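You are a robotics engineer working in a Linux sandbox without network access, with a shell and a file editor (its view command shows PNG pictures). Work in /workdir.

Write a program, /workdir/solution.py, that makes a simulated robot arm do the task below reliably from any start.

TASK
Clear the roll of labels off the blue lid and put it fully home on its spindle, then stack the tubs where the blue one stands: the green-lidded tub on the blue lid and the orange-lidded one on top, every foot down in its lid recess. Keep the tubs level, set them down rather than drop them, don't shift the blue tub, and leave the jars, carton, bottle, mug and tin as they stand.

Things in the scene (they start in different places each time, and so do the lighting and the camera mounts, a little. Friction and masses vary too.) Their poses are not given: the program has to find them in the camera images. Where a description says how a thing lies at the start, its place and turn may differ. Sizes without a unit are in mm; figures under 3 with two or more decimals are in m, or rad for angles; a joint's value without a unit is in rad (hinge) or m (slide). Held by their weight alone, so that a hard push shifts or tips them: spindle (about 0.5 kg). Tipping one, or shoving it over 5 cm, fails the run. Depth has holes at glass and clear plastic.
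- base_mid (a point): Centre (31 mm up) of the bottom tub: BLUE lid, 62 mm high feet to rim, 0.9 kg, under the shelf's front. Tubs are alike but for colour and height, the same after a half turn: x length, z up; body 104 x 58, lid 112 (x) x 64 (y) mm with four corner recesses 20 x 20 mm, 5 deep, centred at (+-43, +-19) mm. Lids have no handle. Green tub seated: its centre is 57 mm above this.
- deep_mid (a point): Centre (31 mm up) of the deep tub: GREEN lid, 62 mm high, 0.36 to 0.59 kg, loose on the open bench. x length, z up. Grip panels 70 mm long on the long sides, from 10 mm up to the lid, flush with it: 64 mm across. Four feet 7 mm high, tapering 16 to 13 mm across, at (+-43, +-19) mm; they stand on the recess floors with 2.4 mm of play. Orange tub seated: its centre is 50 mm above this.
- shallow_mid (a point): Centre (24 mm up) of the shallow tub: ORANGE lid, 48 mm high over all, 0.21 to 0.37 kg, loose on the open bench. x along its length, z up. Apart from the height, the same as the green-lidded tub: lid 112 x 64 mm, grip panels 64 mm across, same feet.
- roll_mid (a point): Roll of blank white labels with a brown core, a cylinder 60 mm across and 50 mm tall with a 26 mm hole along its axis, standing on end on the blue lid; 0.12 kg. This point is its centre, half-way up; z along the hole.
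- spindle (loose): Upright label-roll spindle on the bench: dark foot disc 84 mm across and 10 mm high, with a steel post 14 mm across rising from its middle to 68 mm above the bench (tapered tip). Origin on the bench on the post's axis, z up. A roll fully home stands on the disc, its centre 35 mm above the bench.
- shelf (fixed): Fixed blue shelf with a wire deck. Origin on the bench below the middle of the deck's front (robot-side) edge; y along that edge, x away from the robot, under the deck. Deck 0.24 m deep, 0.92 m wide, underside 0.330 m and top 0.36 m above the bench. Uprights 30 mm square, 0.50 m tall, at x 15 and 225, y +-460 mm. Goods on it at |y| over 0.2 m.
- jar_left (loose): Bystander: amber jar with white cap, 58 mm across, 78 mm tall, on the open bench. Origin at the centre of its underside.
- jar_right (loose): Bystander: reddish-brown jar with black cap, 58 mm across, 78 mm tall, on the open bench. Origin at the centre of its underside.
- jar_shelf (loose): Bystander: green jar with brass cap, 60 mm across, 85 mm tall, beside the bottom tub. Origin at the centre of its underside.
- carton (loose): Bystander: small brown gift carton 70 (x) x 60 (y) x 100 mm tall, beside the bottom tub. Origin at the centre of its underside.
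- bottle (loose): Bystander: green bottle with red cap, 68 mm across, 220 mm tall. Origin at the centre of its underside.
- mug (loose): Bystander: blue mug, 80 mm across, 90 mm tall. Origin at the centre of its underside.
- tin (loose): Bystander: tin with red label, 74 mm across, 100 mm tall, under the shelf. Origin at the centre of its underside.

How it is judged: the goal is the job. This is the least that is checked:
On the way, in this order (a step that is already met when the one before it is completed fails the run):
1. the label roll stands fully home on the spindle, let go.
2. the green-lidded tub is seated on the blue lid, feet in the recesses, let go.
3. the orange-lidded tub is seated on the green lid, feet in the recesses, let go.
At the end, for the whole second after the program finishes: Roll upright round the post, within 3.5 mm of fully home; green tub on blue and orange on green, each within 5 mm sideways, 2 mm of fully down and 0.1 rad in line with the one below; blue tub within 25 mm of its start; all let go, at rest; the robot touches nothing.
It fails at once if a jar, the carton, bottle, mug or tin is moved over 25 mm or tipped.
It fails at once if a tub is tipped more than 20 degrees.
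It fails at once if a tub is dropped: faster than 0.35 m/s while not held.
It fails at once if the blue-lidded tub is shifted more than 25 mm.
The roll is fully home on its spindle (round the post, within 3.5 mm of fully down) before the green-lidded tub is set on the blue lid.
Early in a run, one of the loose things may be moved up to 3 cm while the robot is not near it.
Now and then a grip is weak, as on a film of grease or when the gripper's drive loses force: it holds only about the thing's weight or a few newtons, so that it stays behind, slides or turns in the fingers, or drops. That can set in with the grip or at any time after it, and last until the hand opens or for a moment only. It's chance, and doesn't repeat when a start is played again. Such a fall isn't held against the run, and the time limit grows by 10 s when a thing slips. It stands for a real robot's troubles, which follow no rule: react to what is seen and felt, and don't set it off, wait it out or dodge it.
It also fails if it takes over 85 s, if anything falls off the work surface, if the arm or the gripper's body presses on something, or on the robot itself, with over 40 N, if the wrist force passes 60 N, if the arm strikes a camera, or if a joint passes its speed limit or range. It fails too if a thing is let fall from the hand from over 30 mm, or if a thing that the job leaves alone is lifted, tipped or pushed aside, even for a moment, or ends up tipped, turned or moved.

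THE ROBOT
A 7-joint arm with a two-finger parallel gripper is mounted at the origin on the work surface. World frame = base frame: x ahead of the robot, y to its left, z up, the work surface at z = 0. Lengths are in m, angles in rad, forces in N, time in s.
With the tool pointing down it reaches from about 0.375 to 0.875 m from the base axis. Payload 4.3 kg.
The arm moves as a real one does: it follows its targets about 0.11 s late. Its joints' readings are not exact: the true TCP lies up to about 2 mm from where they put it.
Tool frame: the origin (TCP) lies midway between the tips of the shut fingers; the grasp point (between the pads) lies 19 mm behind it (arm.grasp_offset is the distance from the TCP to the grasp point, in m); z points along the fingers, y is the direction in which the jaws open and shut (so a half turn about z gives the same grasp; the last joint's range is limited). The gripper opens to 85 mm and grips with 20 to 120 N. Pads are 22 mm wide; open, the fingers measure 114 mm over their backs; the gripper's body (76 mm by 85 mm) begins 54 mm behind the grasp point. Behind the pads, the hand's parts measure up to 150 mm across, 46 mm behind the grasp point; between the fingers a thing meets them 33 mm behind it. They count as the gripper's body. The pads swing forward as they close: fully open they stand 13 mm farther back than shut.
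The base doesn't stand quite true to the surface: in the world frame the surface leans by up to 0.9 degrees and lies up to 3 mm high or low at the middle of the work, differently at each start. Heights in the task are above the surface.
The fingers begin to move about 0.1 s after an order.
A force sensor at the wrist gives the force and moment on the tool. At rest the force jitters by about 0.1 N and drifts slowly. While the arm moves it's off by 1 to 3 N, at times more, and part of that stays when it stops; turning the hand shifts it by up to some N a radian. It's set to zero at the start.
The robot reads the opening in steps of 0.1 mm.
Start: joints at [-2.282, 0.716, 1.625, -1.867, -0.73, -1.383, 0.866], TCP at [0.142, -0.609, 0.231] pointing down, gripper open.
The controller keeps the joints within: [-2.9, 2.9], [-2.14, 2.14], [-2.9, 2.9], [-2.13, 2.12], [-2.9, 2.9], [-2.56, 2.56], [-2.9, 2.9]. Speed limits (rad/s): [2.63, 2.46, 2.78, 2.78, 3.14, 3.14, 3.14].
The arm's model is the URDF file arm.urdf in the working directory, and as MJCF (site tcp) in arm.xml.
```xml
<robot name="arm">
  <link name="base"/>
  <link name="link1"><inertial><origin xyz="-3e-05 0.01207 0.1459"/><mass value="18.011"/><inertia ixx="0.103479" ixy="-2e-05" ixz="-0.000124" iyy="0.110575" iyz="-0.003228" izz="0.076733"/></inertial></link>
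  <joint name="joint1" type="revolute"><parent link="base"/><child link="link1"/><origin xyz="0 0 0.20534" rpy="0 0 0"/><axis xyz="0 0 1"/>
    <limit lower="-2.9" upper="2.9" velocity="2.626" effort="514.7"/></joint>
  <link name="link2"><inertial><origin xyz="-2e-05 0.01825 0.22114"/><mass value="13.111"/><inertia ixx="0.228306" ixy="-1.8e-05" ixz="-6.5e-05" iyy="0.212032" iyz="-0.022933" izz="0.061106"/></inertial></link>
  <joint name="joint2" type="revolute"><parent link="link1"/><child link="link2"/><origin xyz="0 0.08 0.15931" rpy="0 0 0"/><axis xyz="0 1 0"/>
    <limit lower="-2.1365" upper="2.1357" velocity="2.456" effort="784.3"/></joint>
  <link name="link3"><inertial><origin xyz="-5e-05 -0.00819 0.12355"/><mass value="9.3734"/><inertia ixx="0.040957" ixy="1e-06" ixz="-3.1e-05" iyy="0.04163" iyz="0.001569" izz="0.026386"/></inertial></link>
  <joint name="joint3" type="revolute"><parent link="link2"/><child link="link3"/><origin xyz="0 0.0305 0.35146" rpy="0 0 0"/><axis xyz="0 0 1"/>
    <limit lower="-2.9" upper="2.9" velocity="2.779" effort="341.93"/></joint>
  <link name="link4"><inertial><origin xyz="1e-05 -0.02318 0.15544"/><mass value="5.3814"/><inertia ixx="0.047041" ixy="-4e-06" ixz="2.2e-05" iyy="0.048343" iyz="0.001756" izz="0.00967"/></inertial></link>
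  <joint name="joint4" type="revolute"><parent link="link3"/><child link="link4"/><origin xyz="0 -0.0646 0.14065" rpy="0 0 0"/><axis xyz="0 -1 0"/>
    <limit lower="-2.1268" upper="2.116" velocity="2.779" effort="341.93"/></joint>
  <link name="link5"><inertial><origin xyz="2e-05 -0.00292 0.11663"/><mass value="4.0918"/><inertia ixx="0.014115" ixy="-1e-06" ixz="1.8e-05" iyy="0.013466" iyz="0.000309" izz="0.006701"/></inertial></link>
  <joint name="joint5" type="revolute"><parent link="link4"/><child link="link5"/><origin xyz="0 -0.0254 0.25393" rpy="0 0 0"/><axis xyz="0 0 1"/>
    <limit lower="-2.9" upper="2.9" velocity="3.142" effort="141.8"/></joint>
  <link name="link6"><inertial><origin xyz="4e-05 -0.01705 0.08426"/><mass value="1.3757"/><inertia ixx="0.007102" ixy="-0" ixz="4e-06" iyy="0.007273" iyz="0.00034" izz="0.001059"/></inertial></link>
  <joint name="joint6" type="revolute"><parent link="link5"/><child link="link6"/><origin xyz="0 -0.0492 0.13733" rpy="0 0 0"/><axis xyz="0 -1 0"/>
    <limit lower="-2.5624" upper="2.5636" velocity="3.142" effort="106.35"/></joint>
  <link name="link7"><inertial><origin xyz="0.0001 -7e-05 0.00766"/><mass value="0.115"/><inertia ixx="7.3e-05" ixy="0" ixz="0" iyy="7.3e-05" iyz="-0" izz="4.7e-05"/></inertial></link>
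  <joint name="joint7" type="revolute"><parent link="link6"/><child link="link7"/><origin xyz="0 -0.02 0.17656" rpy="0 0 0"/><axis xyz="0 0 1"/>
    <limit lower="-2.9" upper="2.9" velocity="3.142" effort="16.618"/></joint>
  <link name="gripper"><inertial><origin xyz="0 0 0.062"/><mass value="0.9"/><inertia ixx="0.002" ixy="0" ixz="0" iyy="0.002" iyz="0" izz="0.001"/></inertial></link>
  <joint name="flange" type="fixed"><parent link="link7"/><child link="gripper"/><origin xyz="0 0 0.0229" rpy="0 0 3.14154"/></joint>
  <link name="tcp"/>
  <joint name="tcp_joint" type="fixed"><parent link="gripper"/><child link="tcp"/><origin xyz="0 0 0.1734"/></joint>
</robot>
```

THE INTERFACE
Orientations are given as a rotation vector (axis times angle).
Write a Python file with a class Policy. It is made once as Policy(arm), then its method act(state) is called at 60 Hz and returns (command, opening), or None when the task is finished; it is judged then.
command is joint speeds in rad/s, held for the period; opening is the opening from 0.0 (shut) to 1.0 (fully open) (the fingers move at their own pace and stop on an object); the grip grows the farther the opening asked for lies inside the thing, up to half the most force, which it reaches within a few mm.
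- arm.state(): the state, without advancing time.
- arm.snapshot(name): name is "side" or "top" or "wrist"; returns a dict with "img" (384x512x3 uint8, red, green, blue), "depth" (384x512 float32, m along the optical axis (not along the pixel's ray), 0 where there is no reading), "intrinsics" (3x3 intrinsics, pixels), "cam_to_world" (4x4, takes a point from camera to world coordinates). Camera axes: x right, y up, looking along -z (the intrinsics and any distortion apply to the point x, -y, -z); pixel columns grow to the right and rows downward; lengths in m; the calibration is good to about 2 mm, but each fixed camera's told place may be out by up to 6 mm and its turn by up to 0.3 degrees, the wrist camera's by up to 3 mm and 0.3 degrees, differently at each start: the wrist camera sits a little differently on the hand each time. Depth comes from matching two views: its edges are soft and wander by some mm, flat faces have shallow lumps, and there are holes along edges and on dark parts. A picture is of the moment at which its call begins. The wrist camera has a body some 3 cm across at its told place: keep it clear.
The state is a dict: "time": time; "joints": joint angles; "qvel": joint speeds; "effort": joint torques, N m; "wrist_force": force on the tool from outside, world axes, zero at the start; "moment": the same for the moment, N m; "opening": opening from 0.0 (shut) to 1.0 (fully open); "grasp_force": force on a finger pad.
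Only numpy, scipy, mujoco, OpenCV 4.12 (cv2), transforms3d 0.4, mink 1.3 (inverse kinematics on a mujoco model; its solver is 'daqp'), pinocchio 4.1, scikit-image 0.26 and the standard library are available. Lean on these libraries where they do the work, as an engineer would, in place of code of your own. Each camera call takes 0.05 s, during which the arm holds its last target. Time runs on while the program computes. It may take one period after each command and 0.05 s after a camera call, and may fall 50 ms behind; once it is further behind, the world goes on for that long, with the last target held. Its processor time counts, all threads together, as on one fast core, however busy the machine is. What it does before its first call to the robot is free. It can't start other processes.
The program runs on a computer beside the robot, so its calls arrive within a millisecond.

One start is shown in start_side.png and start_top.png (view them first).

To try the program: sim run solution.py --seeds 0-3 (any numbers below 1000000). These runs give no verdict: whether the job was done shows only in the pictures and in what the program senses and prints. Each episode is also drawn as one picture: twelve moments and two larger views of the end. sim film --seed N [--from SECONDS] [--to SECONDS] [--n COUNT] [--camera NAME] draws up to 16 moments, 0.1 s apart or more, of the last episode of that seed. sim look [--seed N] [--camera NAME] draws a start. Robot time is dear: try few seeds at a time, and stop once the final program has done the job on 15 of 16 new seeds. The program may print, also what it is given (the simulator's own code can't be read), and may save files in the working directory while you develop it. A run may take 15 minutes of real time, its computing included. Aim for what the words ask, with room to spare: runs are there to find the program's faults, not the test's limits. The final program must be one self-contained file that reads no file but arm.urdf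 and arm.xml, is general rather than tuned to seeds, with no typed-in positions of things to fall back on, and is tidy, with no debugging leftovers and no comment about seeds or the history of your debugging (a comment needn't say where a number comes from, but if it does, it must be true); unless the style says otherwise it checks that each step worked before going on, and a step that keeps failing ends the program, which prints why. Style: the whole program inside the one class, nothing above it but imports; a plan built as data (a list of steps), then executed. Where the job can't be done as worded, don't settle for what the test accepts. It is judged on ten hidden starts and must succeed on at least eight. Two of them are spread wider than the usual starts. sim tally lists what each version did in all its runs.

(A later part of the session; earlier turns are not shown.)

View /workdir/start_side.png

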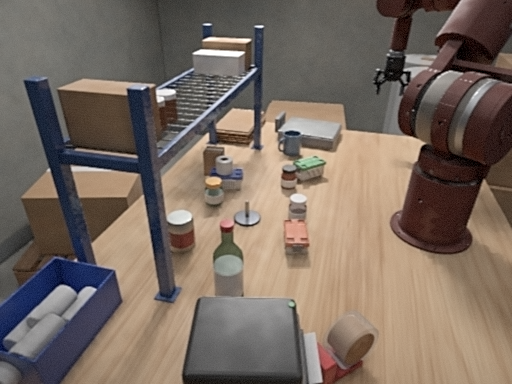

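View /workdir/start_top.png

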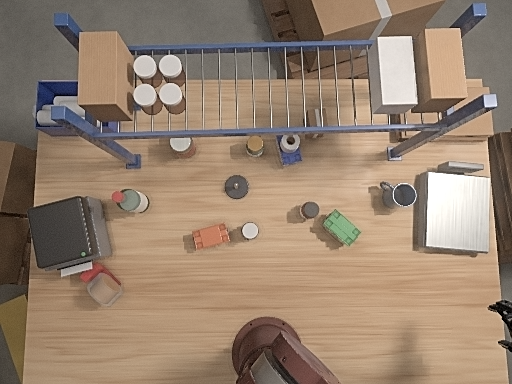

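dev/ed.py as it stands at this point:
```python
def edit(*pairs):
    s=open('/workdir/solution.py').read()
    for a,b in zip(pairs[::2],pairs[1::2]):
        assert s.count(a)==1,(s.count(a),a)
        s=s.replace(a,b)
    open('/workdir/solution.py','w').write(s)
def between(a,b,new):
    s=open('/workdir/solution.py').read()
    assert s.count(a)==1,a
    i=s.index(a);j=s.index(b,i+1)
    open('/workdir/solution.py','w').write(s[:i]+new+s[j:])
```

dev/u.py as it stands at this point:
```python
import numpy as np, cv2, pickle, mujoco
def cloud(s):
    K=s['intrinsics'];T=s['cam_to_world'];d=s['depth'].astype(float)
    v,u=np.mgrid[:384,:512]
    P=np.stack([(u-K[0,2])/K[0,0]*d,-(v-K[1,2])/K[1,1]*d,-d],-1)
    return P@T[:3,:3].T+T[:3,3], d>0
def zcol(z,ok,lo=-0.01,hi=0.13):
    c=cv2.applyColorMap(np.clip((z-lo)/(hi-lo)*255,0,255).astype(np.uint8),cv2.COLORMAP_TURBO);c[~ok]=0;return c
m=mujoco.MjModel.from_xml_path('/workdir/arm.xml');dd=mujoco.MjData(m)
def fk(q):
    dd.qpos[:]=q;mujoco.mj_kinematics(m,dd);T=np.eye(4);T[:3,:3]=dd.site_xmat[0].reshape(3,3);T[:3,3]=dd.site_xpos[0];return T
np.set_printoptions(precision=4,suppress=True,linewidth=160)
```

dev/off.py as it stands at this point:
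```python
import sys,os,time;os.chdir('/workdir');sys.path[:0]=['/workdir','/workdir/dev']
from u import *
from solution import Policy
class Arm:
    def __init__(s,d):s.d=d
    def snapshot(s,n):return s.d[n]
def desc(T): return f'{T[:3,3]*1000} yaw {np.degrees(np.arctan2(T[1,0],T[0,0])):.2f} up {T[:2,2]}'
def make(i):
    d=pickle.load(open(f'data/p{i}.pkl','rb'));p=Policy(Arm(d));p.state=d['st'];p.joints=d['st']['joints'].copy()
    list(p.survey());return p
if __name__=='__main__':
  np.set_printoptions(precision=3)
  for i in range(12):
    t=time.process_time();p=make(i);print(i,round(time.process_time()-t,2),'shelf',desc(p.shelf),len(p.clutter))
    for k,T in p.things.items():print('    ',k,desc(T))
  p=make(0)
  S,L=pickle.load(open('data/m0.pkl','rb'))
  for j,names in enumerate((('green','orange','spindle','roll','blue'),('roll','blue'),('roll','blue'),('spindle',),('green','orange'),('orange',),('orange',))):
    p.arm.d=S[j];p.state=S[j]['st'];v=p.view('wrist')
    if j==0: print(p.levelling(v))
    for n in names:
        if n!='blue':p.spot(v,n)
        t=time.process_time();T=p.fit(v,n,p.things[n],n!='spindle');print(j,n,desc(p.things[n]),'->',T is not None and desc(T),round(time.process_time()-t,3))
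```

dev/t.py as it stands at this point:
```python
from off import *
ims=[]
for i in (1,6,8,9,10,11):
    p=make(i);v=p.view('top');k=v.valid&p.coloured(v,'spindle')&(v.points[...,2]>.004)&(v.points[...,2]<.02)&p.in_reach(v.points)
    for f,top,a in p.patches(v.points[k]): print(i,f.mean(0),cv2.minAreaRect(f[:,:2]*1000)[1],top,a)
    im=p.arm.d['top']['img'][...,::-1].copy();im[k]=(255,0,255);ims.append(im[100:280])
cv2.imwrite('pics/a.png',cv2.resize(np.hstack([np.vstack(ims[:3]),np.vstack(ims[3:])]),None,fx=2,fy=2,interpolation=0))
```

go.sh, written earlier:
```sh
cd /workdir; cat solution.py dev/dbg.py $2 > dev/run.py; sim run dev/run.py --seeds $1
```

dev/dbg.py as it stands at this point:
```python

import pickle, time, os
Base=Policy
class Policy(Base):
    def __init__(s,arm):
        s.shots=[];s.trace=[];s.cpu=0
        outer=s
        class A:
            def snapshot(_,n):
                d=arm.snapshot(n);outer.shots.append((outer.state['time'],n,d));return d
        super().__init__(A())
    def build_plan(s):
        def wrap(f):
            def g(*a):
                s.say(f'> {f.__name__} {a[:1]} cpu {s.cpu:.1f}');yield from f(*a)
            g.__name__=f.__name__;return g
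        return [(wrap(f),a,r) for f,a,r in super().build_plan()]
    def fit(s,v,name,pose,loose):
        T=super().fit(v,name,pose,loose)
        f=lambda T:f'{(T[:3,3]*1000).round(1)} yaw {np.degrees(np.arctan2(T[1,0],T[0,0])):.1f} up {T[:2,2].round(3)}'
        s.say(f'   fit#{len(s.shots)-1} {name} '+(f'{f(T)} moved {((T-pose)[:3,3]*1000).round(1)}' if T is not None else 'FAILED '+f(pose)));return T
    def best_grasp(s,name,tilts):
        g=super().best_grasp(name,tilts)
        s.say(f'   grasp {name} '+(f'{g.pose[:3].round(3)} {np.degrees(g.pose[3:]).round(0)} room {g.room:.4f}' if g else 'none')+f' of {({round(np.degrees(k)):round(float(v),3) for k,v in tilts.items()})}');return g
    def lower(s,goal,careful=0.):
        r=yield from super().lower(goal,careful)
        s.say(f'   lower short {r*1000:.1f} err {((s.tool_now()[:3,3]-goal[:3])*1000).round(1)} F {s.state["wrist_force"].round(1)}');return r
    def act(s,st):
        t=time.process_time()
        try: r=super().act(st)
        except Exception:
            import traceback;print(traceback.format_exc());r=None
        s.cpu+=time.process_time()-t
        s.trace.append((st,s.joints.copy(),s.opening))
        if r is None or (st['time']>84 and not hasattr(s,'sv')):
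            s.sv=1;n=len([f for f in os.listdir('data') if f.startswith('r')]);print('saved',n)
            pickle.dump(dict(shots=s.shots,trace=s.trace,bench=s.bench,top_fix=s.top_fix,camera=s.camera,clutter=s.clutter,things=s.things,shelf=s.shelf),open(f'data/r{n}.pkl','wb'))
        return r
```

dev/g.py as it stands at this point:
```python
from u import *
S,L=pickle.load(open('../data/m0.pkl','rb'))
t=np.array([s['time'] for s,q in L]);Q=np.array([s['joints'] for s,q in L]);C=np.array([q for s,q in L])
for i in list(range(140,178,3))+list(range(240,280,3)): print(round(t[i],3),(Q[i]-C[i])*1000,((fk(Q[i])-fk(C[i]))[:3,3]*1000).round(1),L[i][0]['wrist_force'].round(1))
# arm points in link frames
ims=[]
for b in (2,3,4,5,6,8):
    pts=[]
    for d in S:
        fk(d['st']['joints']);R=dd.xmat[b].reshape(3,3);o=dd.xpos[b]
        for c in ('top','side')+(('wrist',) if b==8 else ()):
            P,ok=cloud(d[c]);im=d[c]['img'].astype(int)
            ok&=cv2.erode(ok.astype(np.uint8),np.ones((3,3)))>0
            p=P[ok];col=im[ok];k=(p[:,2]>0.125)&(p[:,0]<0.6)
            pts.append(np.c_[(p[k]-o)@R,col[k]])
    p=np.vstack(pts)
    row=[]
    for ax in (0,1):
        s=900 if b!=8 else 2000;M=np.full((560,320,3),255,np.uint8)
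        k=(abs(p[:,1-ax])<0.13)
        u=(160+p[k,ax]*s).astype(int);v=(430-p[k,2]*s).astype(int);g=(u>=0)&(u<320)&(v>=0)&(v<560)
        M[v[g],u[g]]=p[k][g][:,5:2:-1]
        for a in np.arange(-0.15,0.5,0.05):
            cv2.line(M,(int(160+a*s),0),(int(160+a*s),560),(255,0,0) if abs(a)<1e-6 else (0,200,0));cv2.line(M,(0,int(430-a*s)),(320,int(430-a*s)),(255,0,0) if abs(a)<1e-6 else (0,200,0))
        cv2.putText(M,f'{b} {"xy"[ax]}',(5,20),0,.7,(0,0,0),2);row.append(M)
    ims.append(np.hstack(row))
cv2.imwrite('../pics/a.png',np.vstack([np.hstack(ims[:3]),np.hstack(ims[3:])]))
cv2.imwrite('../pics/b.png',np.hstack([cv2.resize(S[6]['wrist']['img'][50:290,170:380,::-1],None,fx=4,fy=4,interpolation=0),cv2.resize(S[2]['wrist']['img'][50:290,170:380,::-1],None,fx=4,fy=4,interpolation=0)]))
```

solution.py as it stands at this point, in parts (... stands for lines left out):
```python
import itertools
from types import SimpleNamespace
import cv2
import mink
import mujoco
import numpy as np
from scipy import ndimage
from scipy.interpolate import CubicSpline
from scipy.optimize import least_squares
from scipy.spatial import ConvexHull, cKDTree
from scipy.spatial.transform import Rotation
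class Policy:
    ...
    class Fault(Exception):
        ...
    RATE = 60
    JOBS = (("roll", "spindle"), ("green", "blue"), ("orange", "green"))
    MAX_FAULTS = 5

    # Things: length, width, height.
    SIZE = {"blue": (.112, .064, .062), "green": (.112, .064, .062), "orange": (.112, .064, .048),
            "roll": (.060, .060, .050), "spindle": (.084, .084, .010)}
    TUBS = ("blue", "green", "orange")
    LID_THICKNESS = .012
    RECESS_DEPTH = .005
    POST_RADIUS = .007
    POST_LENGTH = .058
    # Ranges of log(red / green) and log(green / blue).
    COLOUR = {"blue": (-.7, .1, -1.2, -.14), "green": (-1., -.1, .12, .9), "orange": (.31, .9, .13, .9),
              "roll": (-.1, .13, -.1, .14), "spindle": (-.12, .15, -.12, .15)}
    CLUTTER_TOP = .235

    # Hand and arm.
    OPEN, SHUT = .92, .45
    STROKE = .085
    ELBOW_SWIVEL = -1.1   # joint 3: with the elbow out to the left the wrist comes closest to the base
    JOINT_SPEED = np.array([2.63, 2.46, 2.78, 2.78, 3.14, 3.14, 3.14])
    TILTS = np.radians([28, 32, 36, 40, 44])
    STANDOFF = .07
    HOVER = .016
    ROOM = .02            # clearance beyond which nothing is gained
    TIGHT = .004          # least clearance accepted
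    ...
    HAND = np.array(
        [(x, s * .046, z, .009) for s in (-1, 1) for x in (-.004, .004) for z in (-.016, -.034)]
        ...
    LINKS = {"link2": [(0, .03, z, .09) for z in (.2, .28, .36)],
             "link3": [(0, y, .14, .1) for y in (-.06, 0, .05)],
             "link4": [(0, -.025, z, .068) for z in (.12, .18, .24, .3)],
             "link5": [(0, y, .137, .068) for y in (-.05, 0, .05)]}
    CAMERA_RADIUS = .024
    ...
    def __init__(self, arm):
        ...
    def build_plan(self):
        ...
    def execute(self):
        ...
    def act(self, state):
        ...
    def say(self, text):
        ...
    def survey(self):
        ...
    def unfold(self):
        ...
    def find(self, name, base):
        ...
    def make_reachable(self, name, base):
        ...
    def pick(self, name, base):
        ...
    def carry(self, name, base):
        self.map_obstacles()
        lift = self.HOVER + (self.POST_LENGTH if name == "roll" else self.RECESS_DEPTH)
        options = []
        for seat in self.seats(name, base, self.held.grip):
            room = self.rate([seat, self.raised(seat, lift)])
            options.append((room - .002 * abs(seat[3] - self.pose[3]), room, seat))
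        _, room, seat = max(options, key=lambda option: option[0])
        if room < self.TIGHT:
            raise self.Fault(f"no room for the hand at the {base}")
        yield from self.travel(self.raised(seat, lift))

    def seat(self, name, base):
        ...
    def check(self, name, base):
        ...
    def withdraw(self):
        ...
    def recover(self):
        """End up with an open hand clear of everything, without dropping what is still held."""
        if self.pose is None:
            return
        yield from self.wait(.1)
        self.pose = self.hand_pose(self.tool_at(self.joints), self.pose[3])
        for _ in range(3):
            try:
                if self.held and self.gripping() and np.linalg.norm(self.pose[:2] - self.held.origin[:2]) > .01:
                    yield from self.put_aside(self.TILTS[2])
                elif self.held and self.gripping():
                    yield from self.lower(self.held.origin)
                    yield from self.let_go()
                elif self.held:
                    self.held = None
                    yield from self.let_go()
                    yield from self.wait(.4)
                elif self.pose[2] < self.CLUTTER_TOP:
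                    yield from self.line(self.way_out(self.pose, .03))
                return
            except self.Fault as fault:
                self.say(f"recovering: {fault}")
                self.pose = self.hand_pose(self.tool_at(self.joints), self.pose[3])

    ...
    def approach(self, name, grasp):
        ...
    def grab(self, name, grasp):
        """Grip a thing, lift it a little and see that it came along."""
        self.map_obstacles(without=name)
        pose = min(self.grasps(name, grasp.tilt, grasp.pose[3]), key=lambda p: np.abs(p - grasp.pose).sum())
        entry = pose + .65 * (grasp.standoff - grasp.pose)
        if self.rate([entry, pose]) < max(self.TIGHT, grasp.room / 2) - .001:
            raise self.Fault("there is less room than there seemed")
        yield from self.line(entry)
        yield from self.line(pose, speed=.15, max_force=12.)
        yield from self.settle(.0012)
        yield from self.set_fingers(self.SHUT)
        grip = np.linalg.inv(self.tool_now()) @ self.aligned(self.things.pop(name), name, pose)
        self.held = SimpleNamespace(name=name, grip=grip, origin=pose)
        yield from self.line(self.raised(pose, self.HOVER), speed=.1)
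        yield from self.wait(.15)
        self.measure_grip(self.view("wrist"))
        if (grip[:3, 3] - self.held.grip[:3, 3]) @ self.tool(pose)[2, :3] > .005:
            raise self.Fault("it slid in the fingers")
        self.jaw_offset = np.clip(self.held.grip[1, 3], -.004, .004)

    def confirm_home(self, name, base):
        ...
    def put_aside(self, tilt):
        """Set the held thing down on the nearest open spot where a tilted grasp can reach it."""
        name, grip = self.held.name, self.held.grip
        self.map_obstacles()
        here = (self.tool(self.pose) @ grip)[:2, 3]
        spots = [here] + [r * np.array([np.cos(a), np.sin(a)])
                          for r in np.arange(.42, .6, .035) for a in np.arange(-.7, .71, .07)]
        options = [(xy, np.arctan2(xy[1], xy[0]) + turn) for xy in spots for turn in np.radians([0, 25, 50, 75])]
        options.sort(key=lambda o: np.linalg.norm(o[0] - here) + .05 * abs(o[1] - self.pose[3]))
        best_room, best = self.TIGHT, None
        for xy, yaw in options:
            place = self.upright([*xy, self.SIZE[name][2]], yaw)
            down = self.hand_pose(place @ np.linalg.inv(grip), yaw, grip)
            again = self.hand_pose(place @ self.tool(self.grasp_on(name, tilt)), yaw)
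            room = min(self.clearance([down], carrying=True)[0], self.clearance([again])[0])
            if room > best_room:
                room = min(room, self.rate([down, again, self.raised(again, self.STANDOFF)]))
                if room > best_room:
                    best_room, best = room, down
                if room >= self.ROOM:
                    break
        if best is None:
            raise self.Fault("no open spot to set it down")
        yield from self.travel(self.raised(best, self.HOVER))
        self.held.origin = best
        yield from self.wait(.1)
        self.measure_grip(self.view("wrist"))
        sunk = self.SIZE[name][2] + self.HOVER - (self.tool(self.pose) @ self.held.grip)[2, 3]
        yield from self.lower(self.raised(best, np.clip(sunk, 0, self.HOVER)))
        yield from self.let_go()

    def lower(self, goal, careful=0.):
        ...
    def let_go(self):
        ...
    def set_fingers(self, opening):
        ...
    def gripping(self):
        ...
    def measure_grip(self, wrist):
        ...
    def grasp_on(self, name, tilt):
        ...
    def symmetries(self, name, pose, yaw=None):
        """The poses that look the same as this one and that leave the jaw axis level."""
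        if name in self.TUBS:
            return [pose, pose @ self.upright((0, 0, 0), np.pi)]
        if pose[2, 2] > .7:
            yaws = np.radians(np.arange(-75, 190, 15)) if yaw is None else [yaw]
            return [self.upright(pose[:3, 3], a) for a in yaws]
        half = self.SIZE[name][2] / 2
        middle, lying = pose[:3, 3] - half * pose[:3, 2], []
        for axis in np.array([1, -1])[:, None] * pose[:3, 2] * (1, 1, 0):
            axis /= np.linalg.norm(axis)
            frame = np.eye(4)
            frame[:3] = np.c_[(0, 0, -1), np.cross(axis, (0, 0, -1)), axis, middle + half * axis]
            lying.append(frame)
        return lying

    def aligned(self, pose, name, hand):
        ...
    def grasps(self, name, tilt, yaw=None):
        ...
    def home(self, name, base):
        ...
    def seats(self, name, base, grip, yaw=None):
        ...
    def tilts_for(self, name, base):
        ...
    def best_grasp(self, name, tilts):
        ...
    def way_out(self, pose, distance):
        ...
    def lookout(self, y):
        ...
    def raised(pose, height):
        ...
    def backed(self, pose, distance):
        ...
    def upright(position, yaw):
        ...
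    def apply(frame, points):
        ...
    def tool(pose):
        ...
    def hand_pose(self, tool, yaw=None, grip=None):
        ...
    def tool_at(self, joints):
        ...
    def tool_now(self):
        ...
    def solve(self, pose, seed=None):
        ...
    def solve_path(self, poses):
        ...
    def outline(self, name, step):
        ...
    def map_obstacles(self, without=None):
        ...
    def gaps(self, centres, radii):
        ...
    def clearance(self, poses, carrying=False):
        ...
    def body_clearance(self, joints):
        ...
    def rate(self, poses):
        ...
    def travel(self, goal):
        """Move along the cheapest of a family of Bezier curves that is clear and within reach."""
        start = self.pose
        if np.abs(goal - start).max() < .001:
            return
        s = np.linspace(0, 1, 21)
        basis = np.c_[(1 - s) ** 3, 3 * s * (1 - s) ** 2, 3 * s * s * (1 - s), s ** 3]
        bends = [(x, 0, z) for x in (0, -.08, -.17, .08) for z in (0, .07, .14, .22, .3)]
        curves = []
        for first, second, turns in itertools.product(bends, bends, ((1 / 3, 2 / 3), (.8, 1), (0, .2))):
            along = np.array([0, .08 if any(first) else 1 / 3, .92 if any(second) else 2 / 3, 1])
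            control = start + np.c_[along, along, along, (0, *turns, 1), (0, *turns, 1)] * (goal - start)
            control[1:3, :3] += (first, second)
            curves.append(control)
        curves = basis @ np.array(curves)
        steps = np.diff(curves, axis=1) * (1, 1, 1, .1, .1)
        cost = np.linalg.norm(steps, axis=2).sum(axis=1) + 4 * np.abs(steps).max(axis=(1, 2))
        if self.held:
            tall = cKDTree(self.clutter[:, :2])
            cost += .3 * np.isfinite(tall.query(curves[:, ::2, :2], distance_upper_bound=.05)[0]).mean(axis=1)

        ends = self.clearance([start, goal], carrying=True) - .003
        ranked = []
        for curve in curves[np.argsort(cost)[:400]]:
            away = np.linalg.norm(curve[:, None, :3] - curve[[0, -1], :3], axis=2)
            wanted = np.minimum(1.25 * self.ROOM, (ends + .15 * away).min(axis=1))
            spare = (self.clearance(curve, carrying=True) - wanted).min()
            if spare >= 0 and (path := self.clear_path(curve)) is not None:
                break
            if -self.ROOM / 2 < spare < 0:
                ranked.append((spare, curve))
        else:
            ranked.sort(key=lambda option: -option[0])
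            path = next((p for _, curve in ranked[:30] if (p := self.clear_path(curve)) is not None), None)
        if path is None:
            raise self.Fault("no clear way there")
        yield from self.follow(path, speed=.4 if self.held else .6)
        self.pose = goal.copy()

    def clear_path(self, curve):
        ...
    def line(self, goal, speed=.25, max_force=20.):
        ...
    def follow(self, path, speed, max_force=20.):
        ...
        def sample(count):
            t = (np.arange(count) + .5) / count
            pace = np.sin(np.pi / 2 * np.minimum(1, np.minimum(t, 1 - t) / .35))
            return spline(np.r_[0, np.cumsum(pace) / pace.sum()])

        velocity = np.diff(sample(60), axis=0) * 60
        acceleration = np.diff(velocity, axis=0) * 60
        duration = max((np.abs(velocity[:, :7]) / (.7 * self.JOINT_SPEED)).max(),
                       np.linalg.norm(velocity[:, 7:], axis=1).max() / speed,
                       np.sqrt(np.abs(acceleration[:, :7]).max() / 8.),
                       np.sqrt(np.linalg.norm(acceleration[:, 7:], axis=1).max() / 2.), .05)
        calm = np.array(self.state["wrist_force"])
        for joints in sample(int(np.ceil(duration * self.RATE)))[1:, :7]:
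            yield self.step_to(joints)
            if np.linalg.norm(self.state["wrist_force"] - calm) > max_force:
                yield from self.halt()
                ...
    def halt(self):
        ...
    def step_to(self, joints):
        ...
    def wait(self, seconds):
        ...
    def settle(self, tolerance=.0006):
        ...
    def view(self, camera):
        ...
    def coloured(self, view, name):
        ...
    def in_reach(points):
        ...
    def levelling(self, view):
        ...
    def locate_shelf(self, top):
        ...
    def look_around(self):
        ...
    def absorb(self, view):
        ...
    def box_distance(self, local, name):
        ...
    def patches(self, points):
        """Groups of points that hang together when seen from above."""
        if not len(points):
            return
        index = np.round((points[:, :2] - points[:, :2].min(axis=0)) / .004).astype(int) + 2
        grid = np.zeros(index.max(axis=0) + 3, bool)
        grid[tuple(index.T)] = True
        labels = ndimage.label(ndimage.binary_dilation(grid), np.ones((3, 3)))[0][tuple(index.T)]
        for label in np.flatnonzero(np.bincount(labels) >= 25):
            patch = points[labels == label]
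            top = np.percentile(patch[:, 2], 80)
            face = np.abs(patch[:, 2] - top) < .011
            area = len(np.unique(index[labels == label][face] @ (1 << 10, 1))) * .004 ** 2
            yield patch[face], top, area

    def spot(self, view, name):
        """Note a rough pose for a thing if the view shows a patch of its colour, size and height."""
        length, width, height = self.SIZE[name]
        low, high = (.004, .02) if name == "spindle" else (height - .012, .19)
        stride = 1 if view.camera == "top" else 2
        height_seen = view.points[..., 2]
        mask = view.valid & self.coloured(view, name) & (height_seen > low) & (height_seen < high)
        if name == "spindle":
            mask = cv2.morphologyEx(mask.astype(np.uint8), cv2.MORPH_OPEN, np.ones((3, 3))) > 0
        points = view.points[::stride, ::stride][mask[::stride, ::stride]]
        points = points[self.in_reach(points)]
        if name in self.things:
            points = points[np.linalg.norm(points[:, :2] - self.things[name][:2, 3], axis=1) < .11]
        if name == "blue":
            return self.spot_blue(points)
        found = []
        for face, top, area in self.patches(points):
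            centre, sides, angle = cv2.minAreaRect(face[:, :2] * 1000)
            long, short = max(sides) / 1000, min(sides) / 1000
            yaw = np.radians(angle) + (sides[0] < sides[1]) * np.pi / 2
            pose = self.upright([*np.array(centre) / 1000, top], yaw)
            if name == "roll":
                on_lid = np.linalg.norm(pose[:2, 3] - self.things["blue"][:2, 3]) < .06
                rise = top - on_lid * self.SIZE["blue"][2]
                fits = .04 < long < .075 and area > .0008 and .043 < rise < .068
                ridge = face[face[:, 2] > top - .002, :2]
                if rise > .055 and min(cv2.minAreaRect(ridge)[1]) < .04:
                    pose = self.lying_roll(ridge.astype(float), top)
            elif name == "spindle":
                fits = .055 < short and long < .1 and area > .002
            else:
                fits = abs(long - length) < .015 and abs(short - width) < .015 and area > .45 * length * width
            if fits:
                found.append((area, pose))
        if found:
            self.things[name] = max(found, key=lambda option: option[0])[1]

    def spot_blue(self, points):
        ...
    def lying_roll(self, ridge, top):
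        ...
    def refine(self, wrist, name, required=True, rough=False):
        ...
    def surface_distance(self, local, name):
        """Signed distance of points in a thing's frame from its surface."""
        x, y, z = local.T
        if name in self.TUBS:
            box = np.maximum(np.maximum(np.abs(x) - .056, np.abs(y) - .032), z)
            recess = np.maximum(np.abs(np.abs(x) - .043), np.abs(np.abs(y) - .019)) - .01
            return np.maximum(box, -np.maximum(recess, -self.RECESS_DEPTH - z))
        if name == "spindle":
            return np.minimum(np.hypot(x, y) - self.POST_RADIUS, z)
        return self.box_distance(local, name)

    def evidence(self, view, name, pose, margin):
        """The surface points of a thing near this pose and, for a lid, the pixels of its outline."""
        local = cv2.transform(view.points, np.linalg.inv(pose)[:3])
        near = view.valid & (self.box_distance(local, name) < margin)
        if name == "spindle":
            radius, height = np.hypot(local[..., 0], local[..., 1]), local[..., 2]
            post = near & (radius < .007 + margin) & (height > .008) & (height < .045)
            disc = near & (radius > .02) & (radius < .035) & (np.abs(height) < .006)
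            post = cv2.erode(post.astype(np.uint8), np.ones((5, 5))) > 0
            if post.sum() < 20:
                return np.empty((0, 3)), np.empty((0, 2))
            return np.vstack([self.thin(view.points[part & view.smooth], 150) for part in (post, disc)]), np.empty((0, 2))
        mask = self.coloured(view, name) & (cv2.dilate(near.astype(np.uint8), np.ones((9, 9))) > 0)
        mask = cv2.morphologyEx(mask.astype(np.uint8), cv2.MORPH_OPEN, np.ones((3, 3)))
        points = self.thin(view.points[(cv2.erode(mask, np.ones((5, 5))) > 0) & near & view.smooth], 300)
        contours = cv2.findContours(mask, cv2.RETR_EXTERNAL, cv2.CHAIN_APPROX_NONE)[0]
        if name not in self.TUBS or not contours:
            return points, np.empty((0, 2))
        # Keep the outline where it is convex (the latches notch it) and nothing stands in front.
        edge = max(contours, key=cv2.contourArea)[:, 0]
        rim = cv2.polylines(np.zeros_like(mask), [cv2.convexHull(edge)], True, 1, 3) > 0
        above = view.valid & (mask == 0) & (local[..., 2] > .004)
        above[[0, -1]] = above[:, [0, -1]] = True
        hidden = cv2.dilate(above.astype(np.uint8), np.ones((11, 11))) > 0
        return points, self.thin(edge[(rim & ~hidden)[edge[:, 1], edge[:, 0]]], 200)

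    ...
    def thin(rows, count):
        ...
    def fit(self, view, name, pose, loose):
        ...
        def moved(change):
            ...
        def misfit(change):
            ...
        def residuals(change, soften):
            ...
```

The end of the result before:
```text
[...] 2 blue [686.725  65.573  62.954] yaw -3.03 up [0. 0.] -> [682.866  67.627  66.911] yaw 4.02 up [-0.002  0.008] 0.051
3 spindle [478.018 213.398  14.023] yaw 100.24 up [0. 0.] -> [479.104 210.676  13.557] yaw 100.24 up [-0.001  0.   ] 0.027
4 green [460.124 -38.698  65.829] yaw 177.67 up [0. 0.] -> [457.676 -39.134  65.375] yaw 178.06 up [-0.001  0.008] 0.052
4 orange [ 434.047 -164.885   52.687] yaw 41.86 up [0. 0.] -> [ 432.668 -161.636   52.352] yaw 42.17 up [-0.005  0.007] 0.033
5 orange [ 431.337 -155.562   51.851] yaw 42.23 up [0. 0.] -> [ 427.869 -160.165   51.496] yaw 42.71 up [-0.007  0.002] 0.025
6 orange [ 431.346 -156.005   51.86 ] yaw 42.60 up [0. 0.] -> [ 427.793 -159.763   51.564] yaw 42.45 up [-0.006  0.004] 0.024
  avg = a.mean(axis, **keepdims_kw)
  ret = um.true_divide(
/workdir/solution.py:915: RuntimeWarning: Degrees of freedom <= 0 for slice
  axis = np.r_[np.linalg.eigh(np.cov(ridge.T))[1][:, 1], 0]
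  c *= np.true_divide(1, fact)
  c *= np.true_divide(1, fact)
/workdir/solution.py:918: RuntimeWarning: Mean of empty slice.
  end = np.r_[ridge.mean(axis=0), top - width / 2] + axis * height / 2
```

```bash
cd /workdir/dev; python - <<'E'
from ed import *
edit('np.percentile(patch[:, 2], 80)','np.percentile(patch[:, 2], 85, method="nearest")',
'if rise > .055 and min(','if fits and rise > .055 and min(')
E
bash go.sh 0
```

```text
seed 0: stopped at 24.37 s: the force at the wrist passed 60 N (24.37 s, 0.37 s of it while the program computed)
  peaks (forces smoothed over 0.04 s; joint_speed as a share of its limit): {'wrist_N': 61.5, 'joint_speed': 0.7}
  printed:
      0.0 s  > survey () cpu 0.0
      0.0 s  > unfold () cpu 0.0
      2.7 s  > find ('roll',) cpu 0.2
      2.7 s  > make_reachable ('roll',) cpu 0.2
      2.7 s  > pick ('roll',) cpu 0.2
      2.7 s     grasp roll [0.698 0.072 0.085] [15. 28.] room 0.0200 of {28: 0.02, 32: 0.02, 36: 0.02, 40: 0.02, 44: 0.02}
      4.0 s     fit#6 roll [684.6  69.9 111.6] yaw 0.5 up [0.006 0.003] moved [-4.7 -0.1 -0.5]
      4.0 s     fit#6 blue [682.9  67.2  61.6] yaw 4.2 up [-0.001  0.   ] moved [-2.5 -0.2 -2.5]
      6.2 s     fit#7 roll [681.7  72.  127.7] yaw 15.0 up [-0.    -0.004] moved [-0.2  2.  -0. ]
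      6.2 s  > carry ('roll',) cpu 0.5
      7.3 s  > seat ('roll',) cpu 0.7
      7.7 s     fit#8 roll [474.1 197.8 135.5] yaw 15.1 up [0.005 0.002] moved [0.2 0.2 0. ]
      7.7 s     fit#8 spindle [471.3 207.1  11.4] yaw 99.4 up [-0.001  0.   ] moved [-3.5 -3.2 -0.7]
      9.5 s     lower short 57.8 err [ 0.1  0.1 56.8] F [-1.9 -4.3 18.8]
      9.5 s  the roll stopped 57.8 mm short of home
      9.9 s  seat roll: the hand met something
     10.3 s  recovering: the hand met something
     10.6 s  recovering: the hand met something
     10.9 s  recovering: the hand met something
     10.9 s  > find ('roll',) cpu 1.3
     11.2 s  find roll: the hand met something
     11.6 s  recovering: the hand met something
     11.9 s  recovering: the hand met something
     13.1 s     fit#11 roll [502.  310.8  68.8] yaw 31.8 up [-0.449 -0.254] moved [-1.2 -1.9  5.7]
     13.7 s     lower short 5.7 err [-0.1  1.7  4.7] F [ 2.1 -4.5 38.5]
     14.5 s  > find ('roll',) cpu 1.9
     14.5 s  > make_reachable ('roll',) cpu 1.9
     14.5 s  > pick ('roll',) cpu 1.9
     14.5 s     grasp roll [0.512 0.318 0.033] [30. 28.] room 0.0200 of {28: 0.02, 32: 0.02, 36: 0.02, 40: 0.02, 44: 0.02}
     15.1 s     fit#14 roll [508.5 328.4  59.4] yaw 31.0 up [-0.298 -0.033] moved [ 5.7 12.7 -1. ]
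     17.2 s  pick roll: the hand met something
     17.6 s     lower short 2.3 err [0.8 1.6 1.4] F [-7.5  2.8 44.7]
     18.4 s  > find ('roll',) cpu 2.3
     18.4 s  > make_reachable ('roll',) cpu 2.3
     18.4 s  > pick ('roll',) cpu 2.3
     18.4 s     grasp roll [0.518 0.331 0.032] [30. 28.] room 0.0200 of {28: 0.02, 32: 0.02, 36: 0.02, 40: 0.02, 44: 0.02}
     18.9 s     fit#17 roll [508.8 328.   59.4] yaw 30.8 up [-0.284 -0.02 ] moved [-0.1 -0.7  0.3]
     20.5 s  pick roll: the hand met something
     20.9 s     lower short 2.4 err [1.2 1.2 1.7] F [-9.  -2.2 47.7]
     21.7 s  > find ('roll',) cpu 2.6
     21.7 s  > make_reachable ('roll',) cpu 2.6
     21.7 s  > pick ('roll',) cpu 2.6
     21.7 s     grasp roll [0.519 0.331 0.032] [30. 28.] room 0.0200 of {28: 0.02, 32: 0.02, 36: 0.02, 40: 0.02, 44: 0.02}
     22.1 s     fit#20 roll [508.4 329.5  59.1] yaw 30.8 up [-0.283 -0.026] moved [-0.7  1.  -0. ]
     24.0 s     fit#21 roll [502.5 322.7  62.4] yaw 29.9 up [-0.244 -0.138] moved [ -6.   -5.  -13.9]
     24.0 s  pick roll: it slid in the fingers
seed 0 drawn, picture: /workdir/pics/film_14_0.png
1 run
```

View /workdir/pics/film_14_0.png

```bash
cd /workdir; sim film --seed 0 --from 7.5 --to 11.5 --n 16 --camera wrist; ls data
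```

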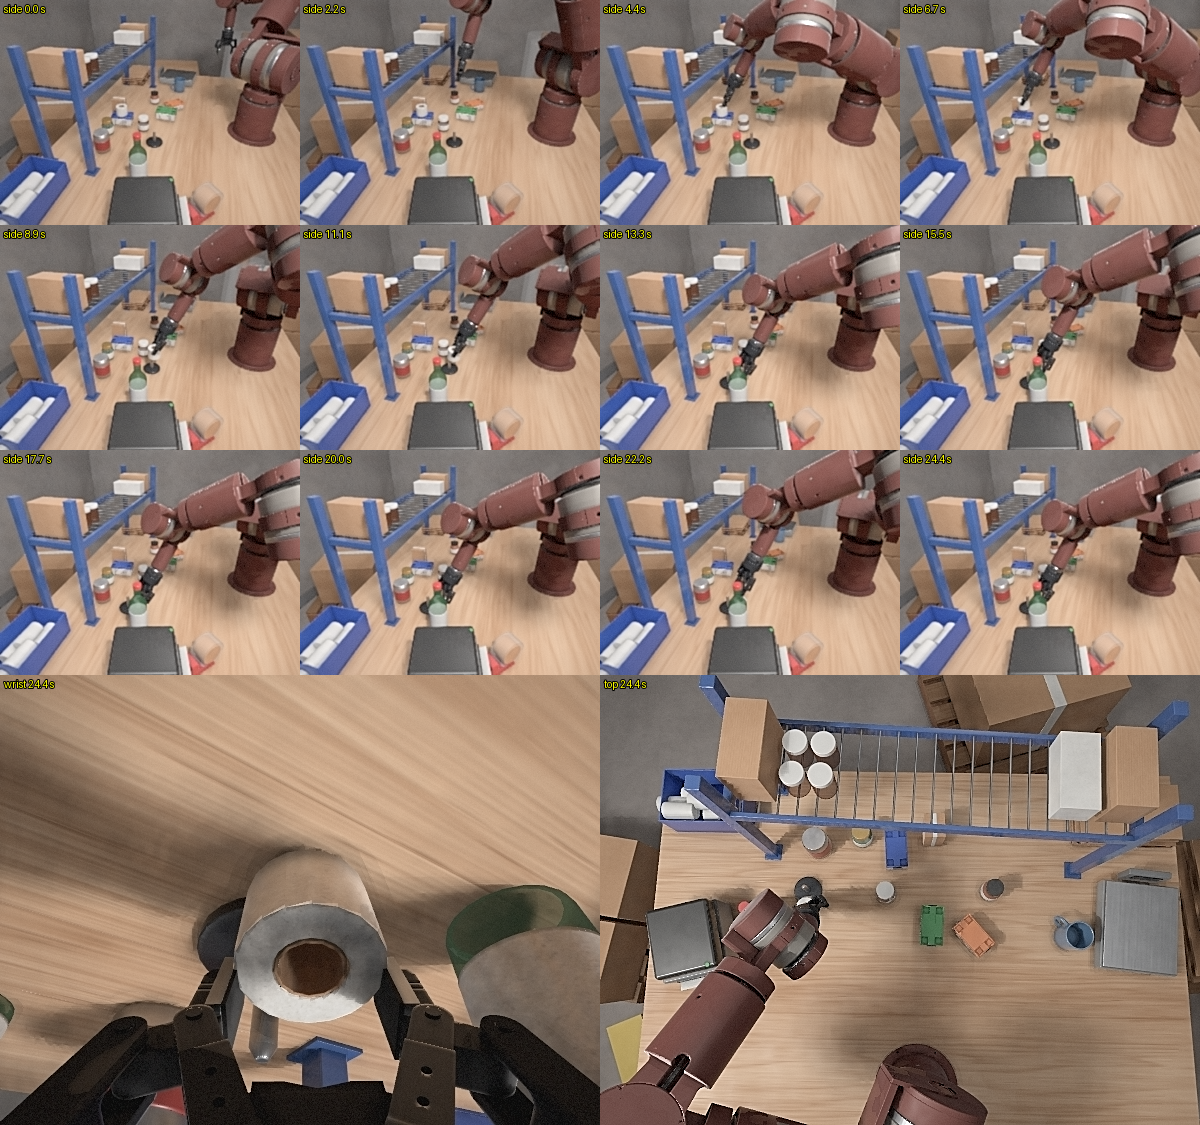

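```text
picture: /workdir/pics/part_0_0.png
m0.pkl
p0.pkl
p1.pkl
p10.pkl
p11.pkl
p2.pkl
p3.pkl
p4.pkl
p5.pkl
p6.pkl
p7.pkl
p8.pkl
p9.pkl
```

View /workdir/pics/part_0_0.png

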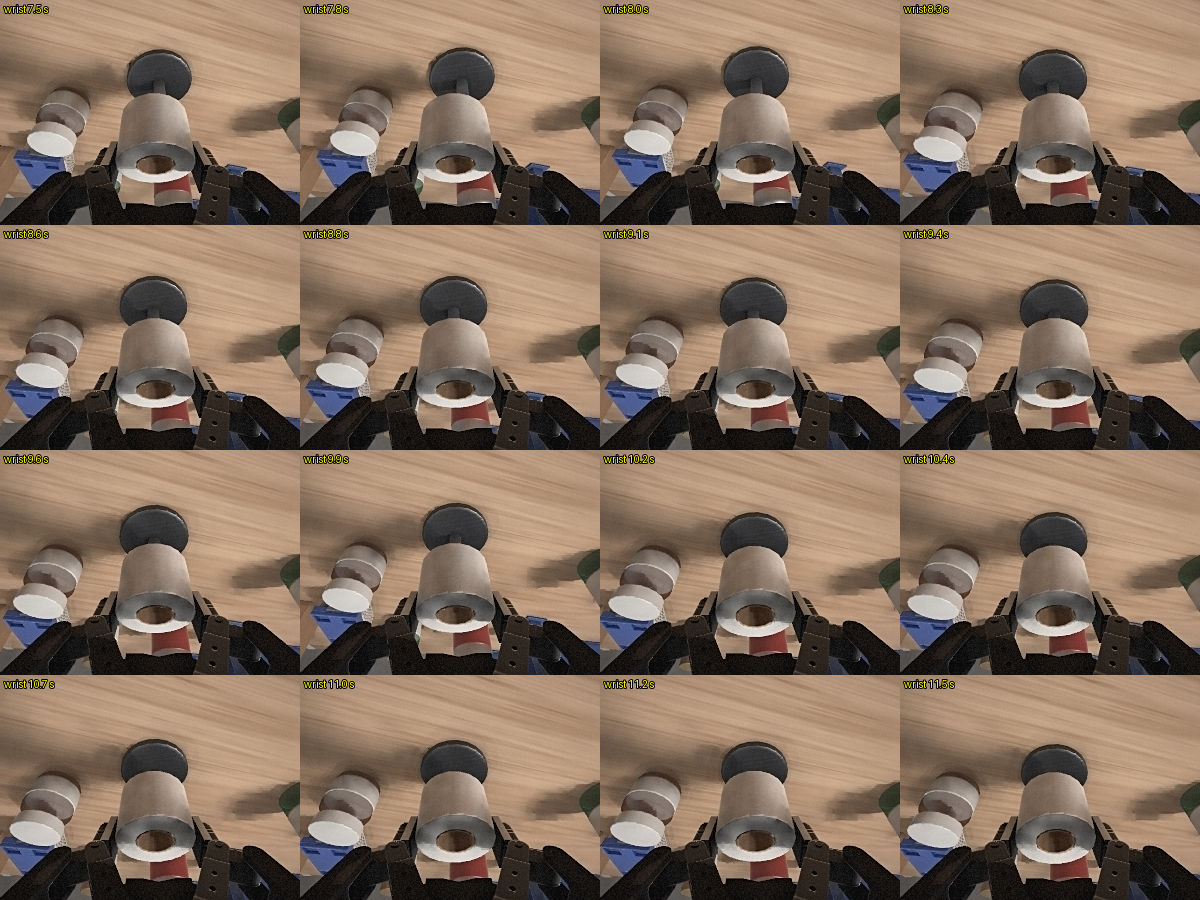

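```bash
cd /workdir/dev; python - <<'E'
from ed import *
between('''            radius, height = np.hypot(local[..., 0], local[..., 1]), local[..., 2]''','        mask = self.coloured(view, name) & (cv2.dilate','''            # The disc's top and the near side of its rim: the post is too thin for good depth.
            radius, height = np.hypot(local[..., 0], local[..., 1]), local[..., 2]
            eye = self.apply(np.linalg.inv(pose), view.frame[:3, 3])[:2]
            facing = local[..., :2] @ (eye / np.linalg.norm(eye)) > .2 * radius
            rim = near & facing & (radius > .03) & (np.abs(height + .005) < .0018)
            disc = near & (radius > .02) & (radius < .033) & (np.abs(height) < .004)
            parts = [self.thin(view.points[part], 150) for part in (rim, disc)]
            return np.vstack(parts) if len(parts[0]) > 20 else parts[0], np.empty((0, 2))
''')
edit('''            return np.minimum(np.hypot(x, y) - self.POST_RADIUS, z)
''','''            return np.where(np.hypot(x, y) > .034, np.hypot(x, y) - self.SIZE[name][0] / 2, z)
''','''    POST_RADIUS = .007
''','',
'''            if np.linalg.norm(self.state["wrist_force"] - calm) > max_force:
''','''            force = self.state["wrist_force"]
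            if np.linalg.norm(force - calm) > max_force and np.linalg.norm(force) > np.linalg.norm(calm):
''',
'''            return [self.upright(pose[:3, 3], a) for a in yaws]
''','''            return [pose @ self.upright((0, 0, 0), a - np.arctan2(pose[1, 0], pose[0, 0])) for a in yaws]
''',
'''        ends = self.clearance([start, goal], carrying=True) - .003
''','''        ends = np.maximum(self.clearance([start, goal], carrying=True) - .003, -.003)
''',
'''                    yield from self.put_aside(self.TILTS[2])
''','''                    yield from self.line(self.raised(self.pose, max(0., self.held.free_height - self.pose[2])))
                    yield from self.put_aside(self.TILTS[2])
''',
'grip=grip, origin=pose)','grip=grip, origin=pose, free_height=pose[2] + self.HOVER)',
'''        yield from self.travel(self.raised(seat, lift))
''','''        yield from self.travel(self.raised(seat, lift))
        self.held.free_height = self.pose[2]
''',
'''        self.held.origin = best
''','''        self.held.origin, self.held.free_height = best, self.pose[2]
''')
s=open('dbg.py').read()
s=s.replace("outer.shots.append((outer.state['time'],n,d));return d","outer.shots.append(0);pickle.dump(('shot',outer.state['time'],n,d,outer.bench,outer.top_fix,dict(outer.things)),outer.f);outer.f.flush();return d")
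s=s.replace("        outer=s\n","        outer=s;n=len([f for f in os.listdir('data') if f.startswith('r')]);print('log',n);s.f=open(f'data/r{n}.pkl','wb')\n")
s=s[:s.index("        s.trace.append")]+"""        pickle.dump(('tick',st,s.joints.copy(),s.opening),s.f);s.f.flush()
        return r
"""
open('dbg.py','w').write(s)
E
cat >> u.py <<'E'
def load(n):
    f=open(f'/workdir/data/r{n}.pkl','rb');S=[];L=[]
    while True:
        try:r=pickle.load(f)
        except EOFError:return S,L
        (S if r[0]=='shot' else L).append(r[1:])
E
cat > tr.py <<'E'
from u import *
import sys
S,L=load(sys.argv[1]);a,b=map(float,sys.argv[2:4]);k=int(sys.argv[4])
for st,q,o in [l for l in L if a<=l[0]['time']<=b][::k]:
    c=fk(q)[:3,3]*1000;print(f"{st['time']:.2f}",c.round(1),(fk(st['joints'])[:3,3]*1000-c).round(1),st['wrist_force'].round(1),round(st['opening']*85,1),round(st['grasp_force'],1))
E
cat > t.py <<'E'
from off import *
p=make(0);S,L=pickle.load(open('data/m0.pkl','rb'))
for j in (0,3):
    p.arm.d=S[j];p.state=S[j]['st'];v=p.view('wrist');p.spot(v,'spindle');print(desc(p.fit(v,'spindle',p.things['spindle'],False)))
E
python t.py;  bash go.sh 0
```

```text
[475.5068 196.6555  11.8647] yaw 91.09 up [-0.0004  0.0006]
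[479.5045 210.1533  13.4855] yaw 100.24 up [-0.0011  0.0008]
seed 0: stopped at 19.24 s: the force at the wrist passed 60 N (19.24 s, 0.06 s of it while the program computed)
  peaks (forces smoothed over 0.04 s; joint_speed as a share of its limit): {'wrist_N': 61.9, 'joint_speed': 0.7}
  printed:
    log 0
      0.0 s  > survey () cpu 0.0
      0.0 s  > unfold () cpu 0.0
      2.7 s  > find ('roll',) cpu 0.1
      2.7 s  > make_reachable ('roll',) cpu 0.1
      2.7 s  > pick ('roll',) cpu 0.1
      2.7 s     grasp roll [0.698 0.072 0.085] [15. 28.] room 0.0200 of {28: 0.02, 32: 0.02, 36: 0.02, 40: 0.02, 44: 0.02}
      3.9 s     fit#6 roll [684.7  69.8 111.4] yaw 44.4 up [0.003 0.003] moved [-1.8 -2.1 -1.1]
      3.9 s     fit#6 blue [682.9  67.1  61.6] yaw 3.8 up [-0.001  0.004] moved [-2.4 -0.4 -2.5]
      6.2 s     fit#7 roll [681.9  71.7 127.7] yaw 15.0 up [ 0.005 -0.005] moved [-0.1  1.9  0.1]
      6.2 s  > carry ('roll',) cpu 0.4
      7.3 s  > seat ('roll',) cpu 0.6
      8.0 s     fit#8 roll [474.9 197.4 135.8] yaw 15.0 up [-0.    -0.003] moved [0.1 0.1 0. ]
      8.0 s     fit#8 spindle [484.  211.5  11.6] yaw 99.9 up [-0.  0.] moved [ 8.3  0.5 -0.6]
     11.8 s     lower short 0.1 err [ 0.9  0.5 -0.3] F [-4.9 -1.5 38.4]
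     12.7 s  > check ('roll',) cpu 0.7
     12.8 s     fit#9 roll [485.4 210.6  61.7] yaw 14.9 up [ 0.005 -0.001] moved [ 0.5 -1.3  0.4]
     12.8 s  roll on spindle: 1.7 mm aside, 0.1 mm up, turned 0.000 rad, leaning 0.005 rad
     12.8 s  > find ('green',) cpu 0.7
     12.8 s  > make_reachable ('green',) cpu 0.7
     12.8 s     grasp green none of {32: 0.02, 36: 0.02, 40: 0.02, 44: 0.02}
     12.8 s     grasp green [ 0.456 -0.039  0.035] [180.  -0.] room 0.0097 of {0: 0.02, 15: 0.02, -15: 0.02, 30: 0.02, -30: 0.02}
     12.8 s  turning the green tub first
     15.1 s     fit#12 green [454.3 -43.6  61. ] yaw 178.0 up [ 0.004 -0.01 ] moved [ 2.7  0.7 -0.6]
     16.9 s     fit#13 green [452.4 -43.6  77.6] yaw 177.7 up [ 0.009 -0.011] moved [-1.3  0.9 -0.1]
     18.2 s     fit#14 green [4.541e+02 1.000e-01 7.660e+01] yaw 75.5 up [-0.006  0.005] moved [ 0.2 -0.1 -0.1]
seed 0 drawn, picture: /workdir/pics/film_15_0.png
1 run
```

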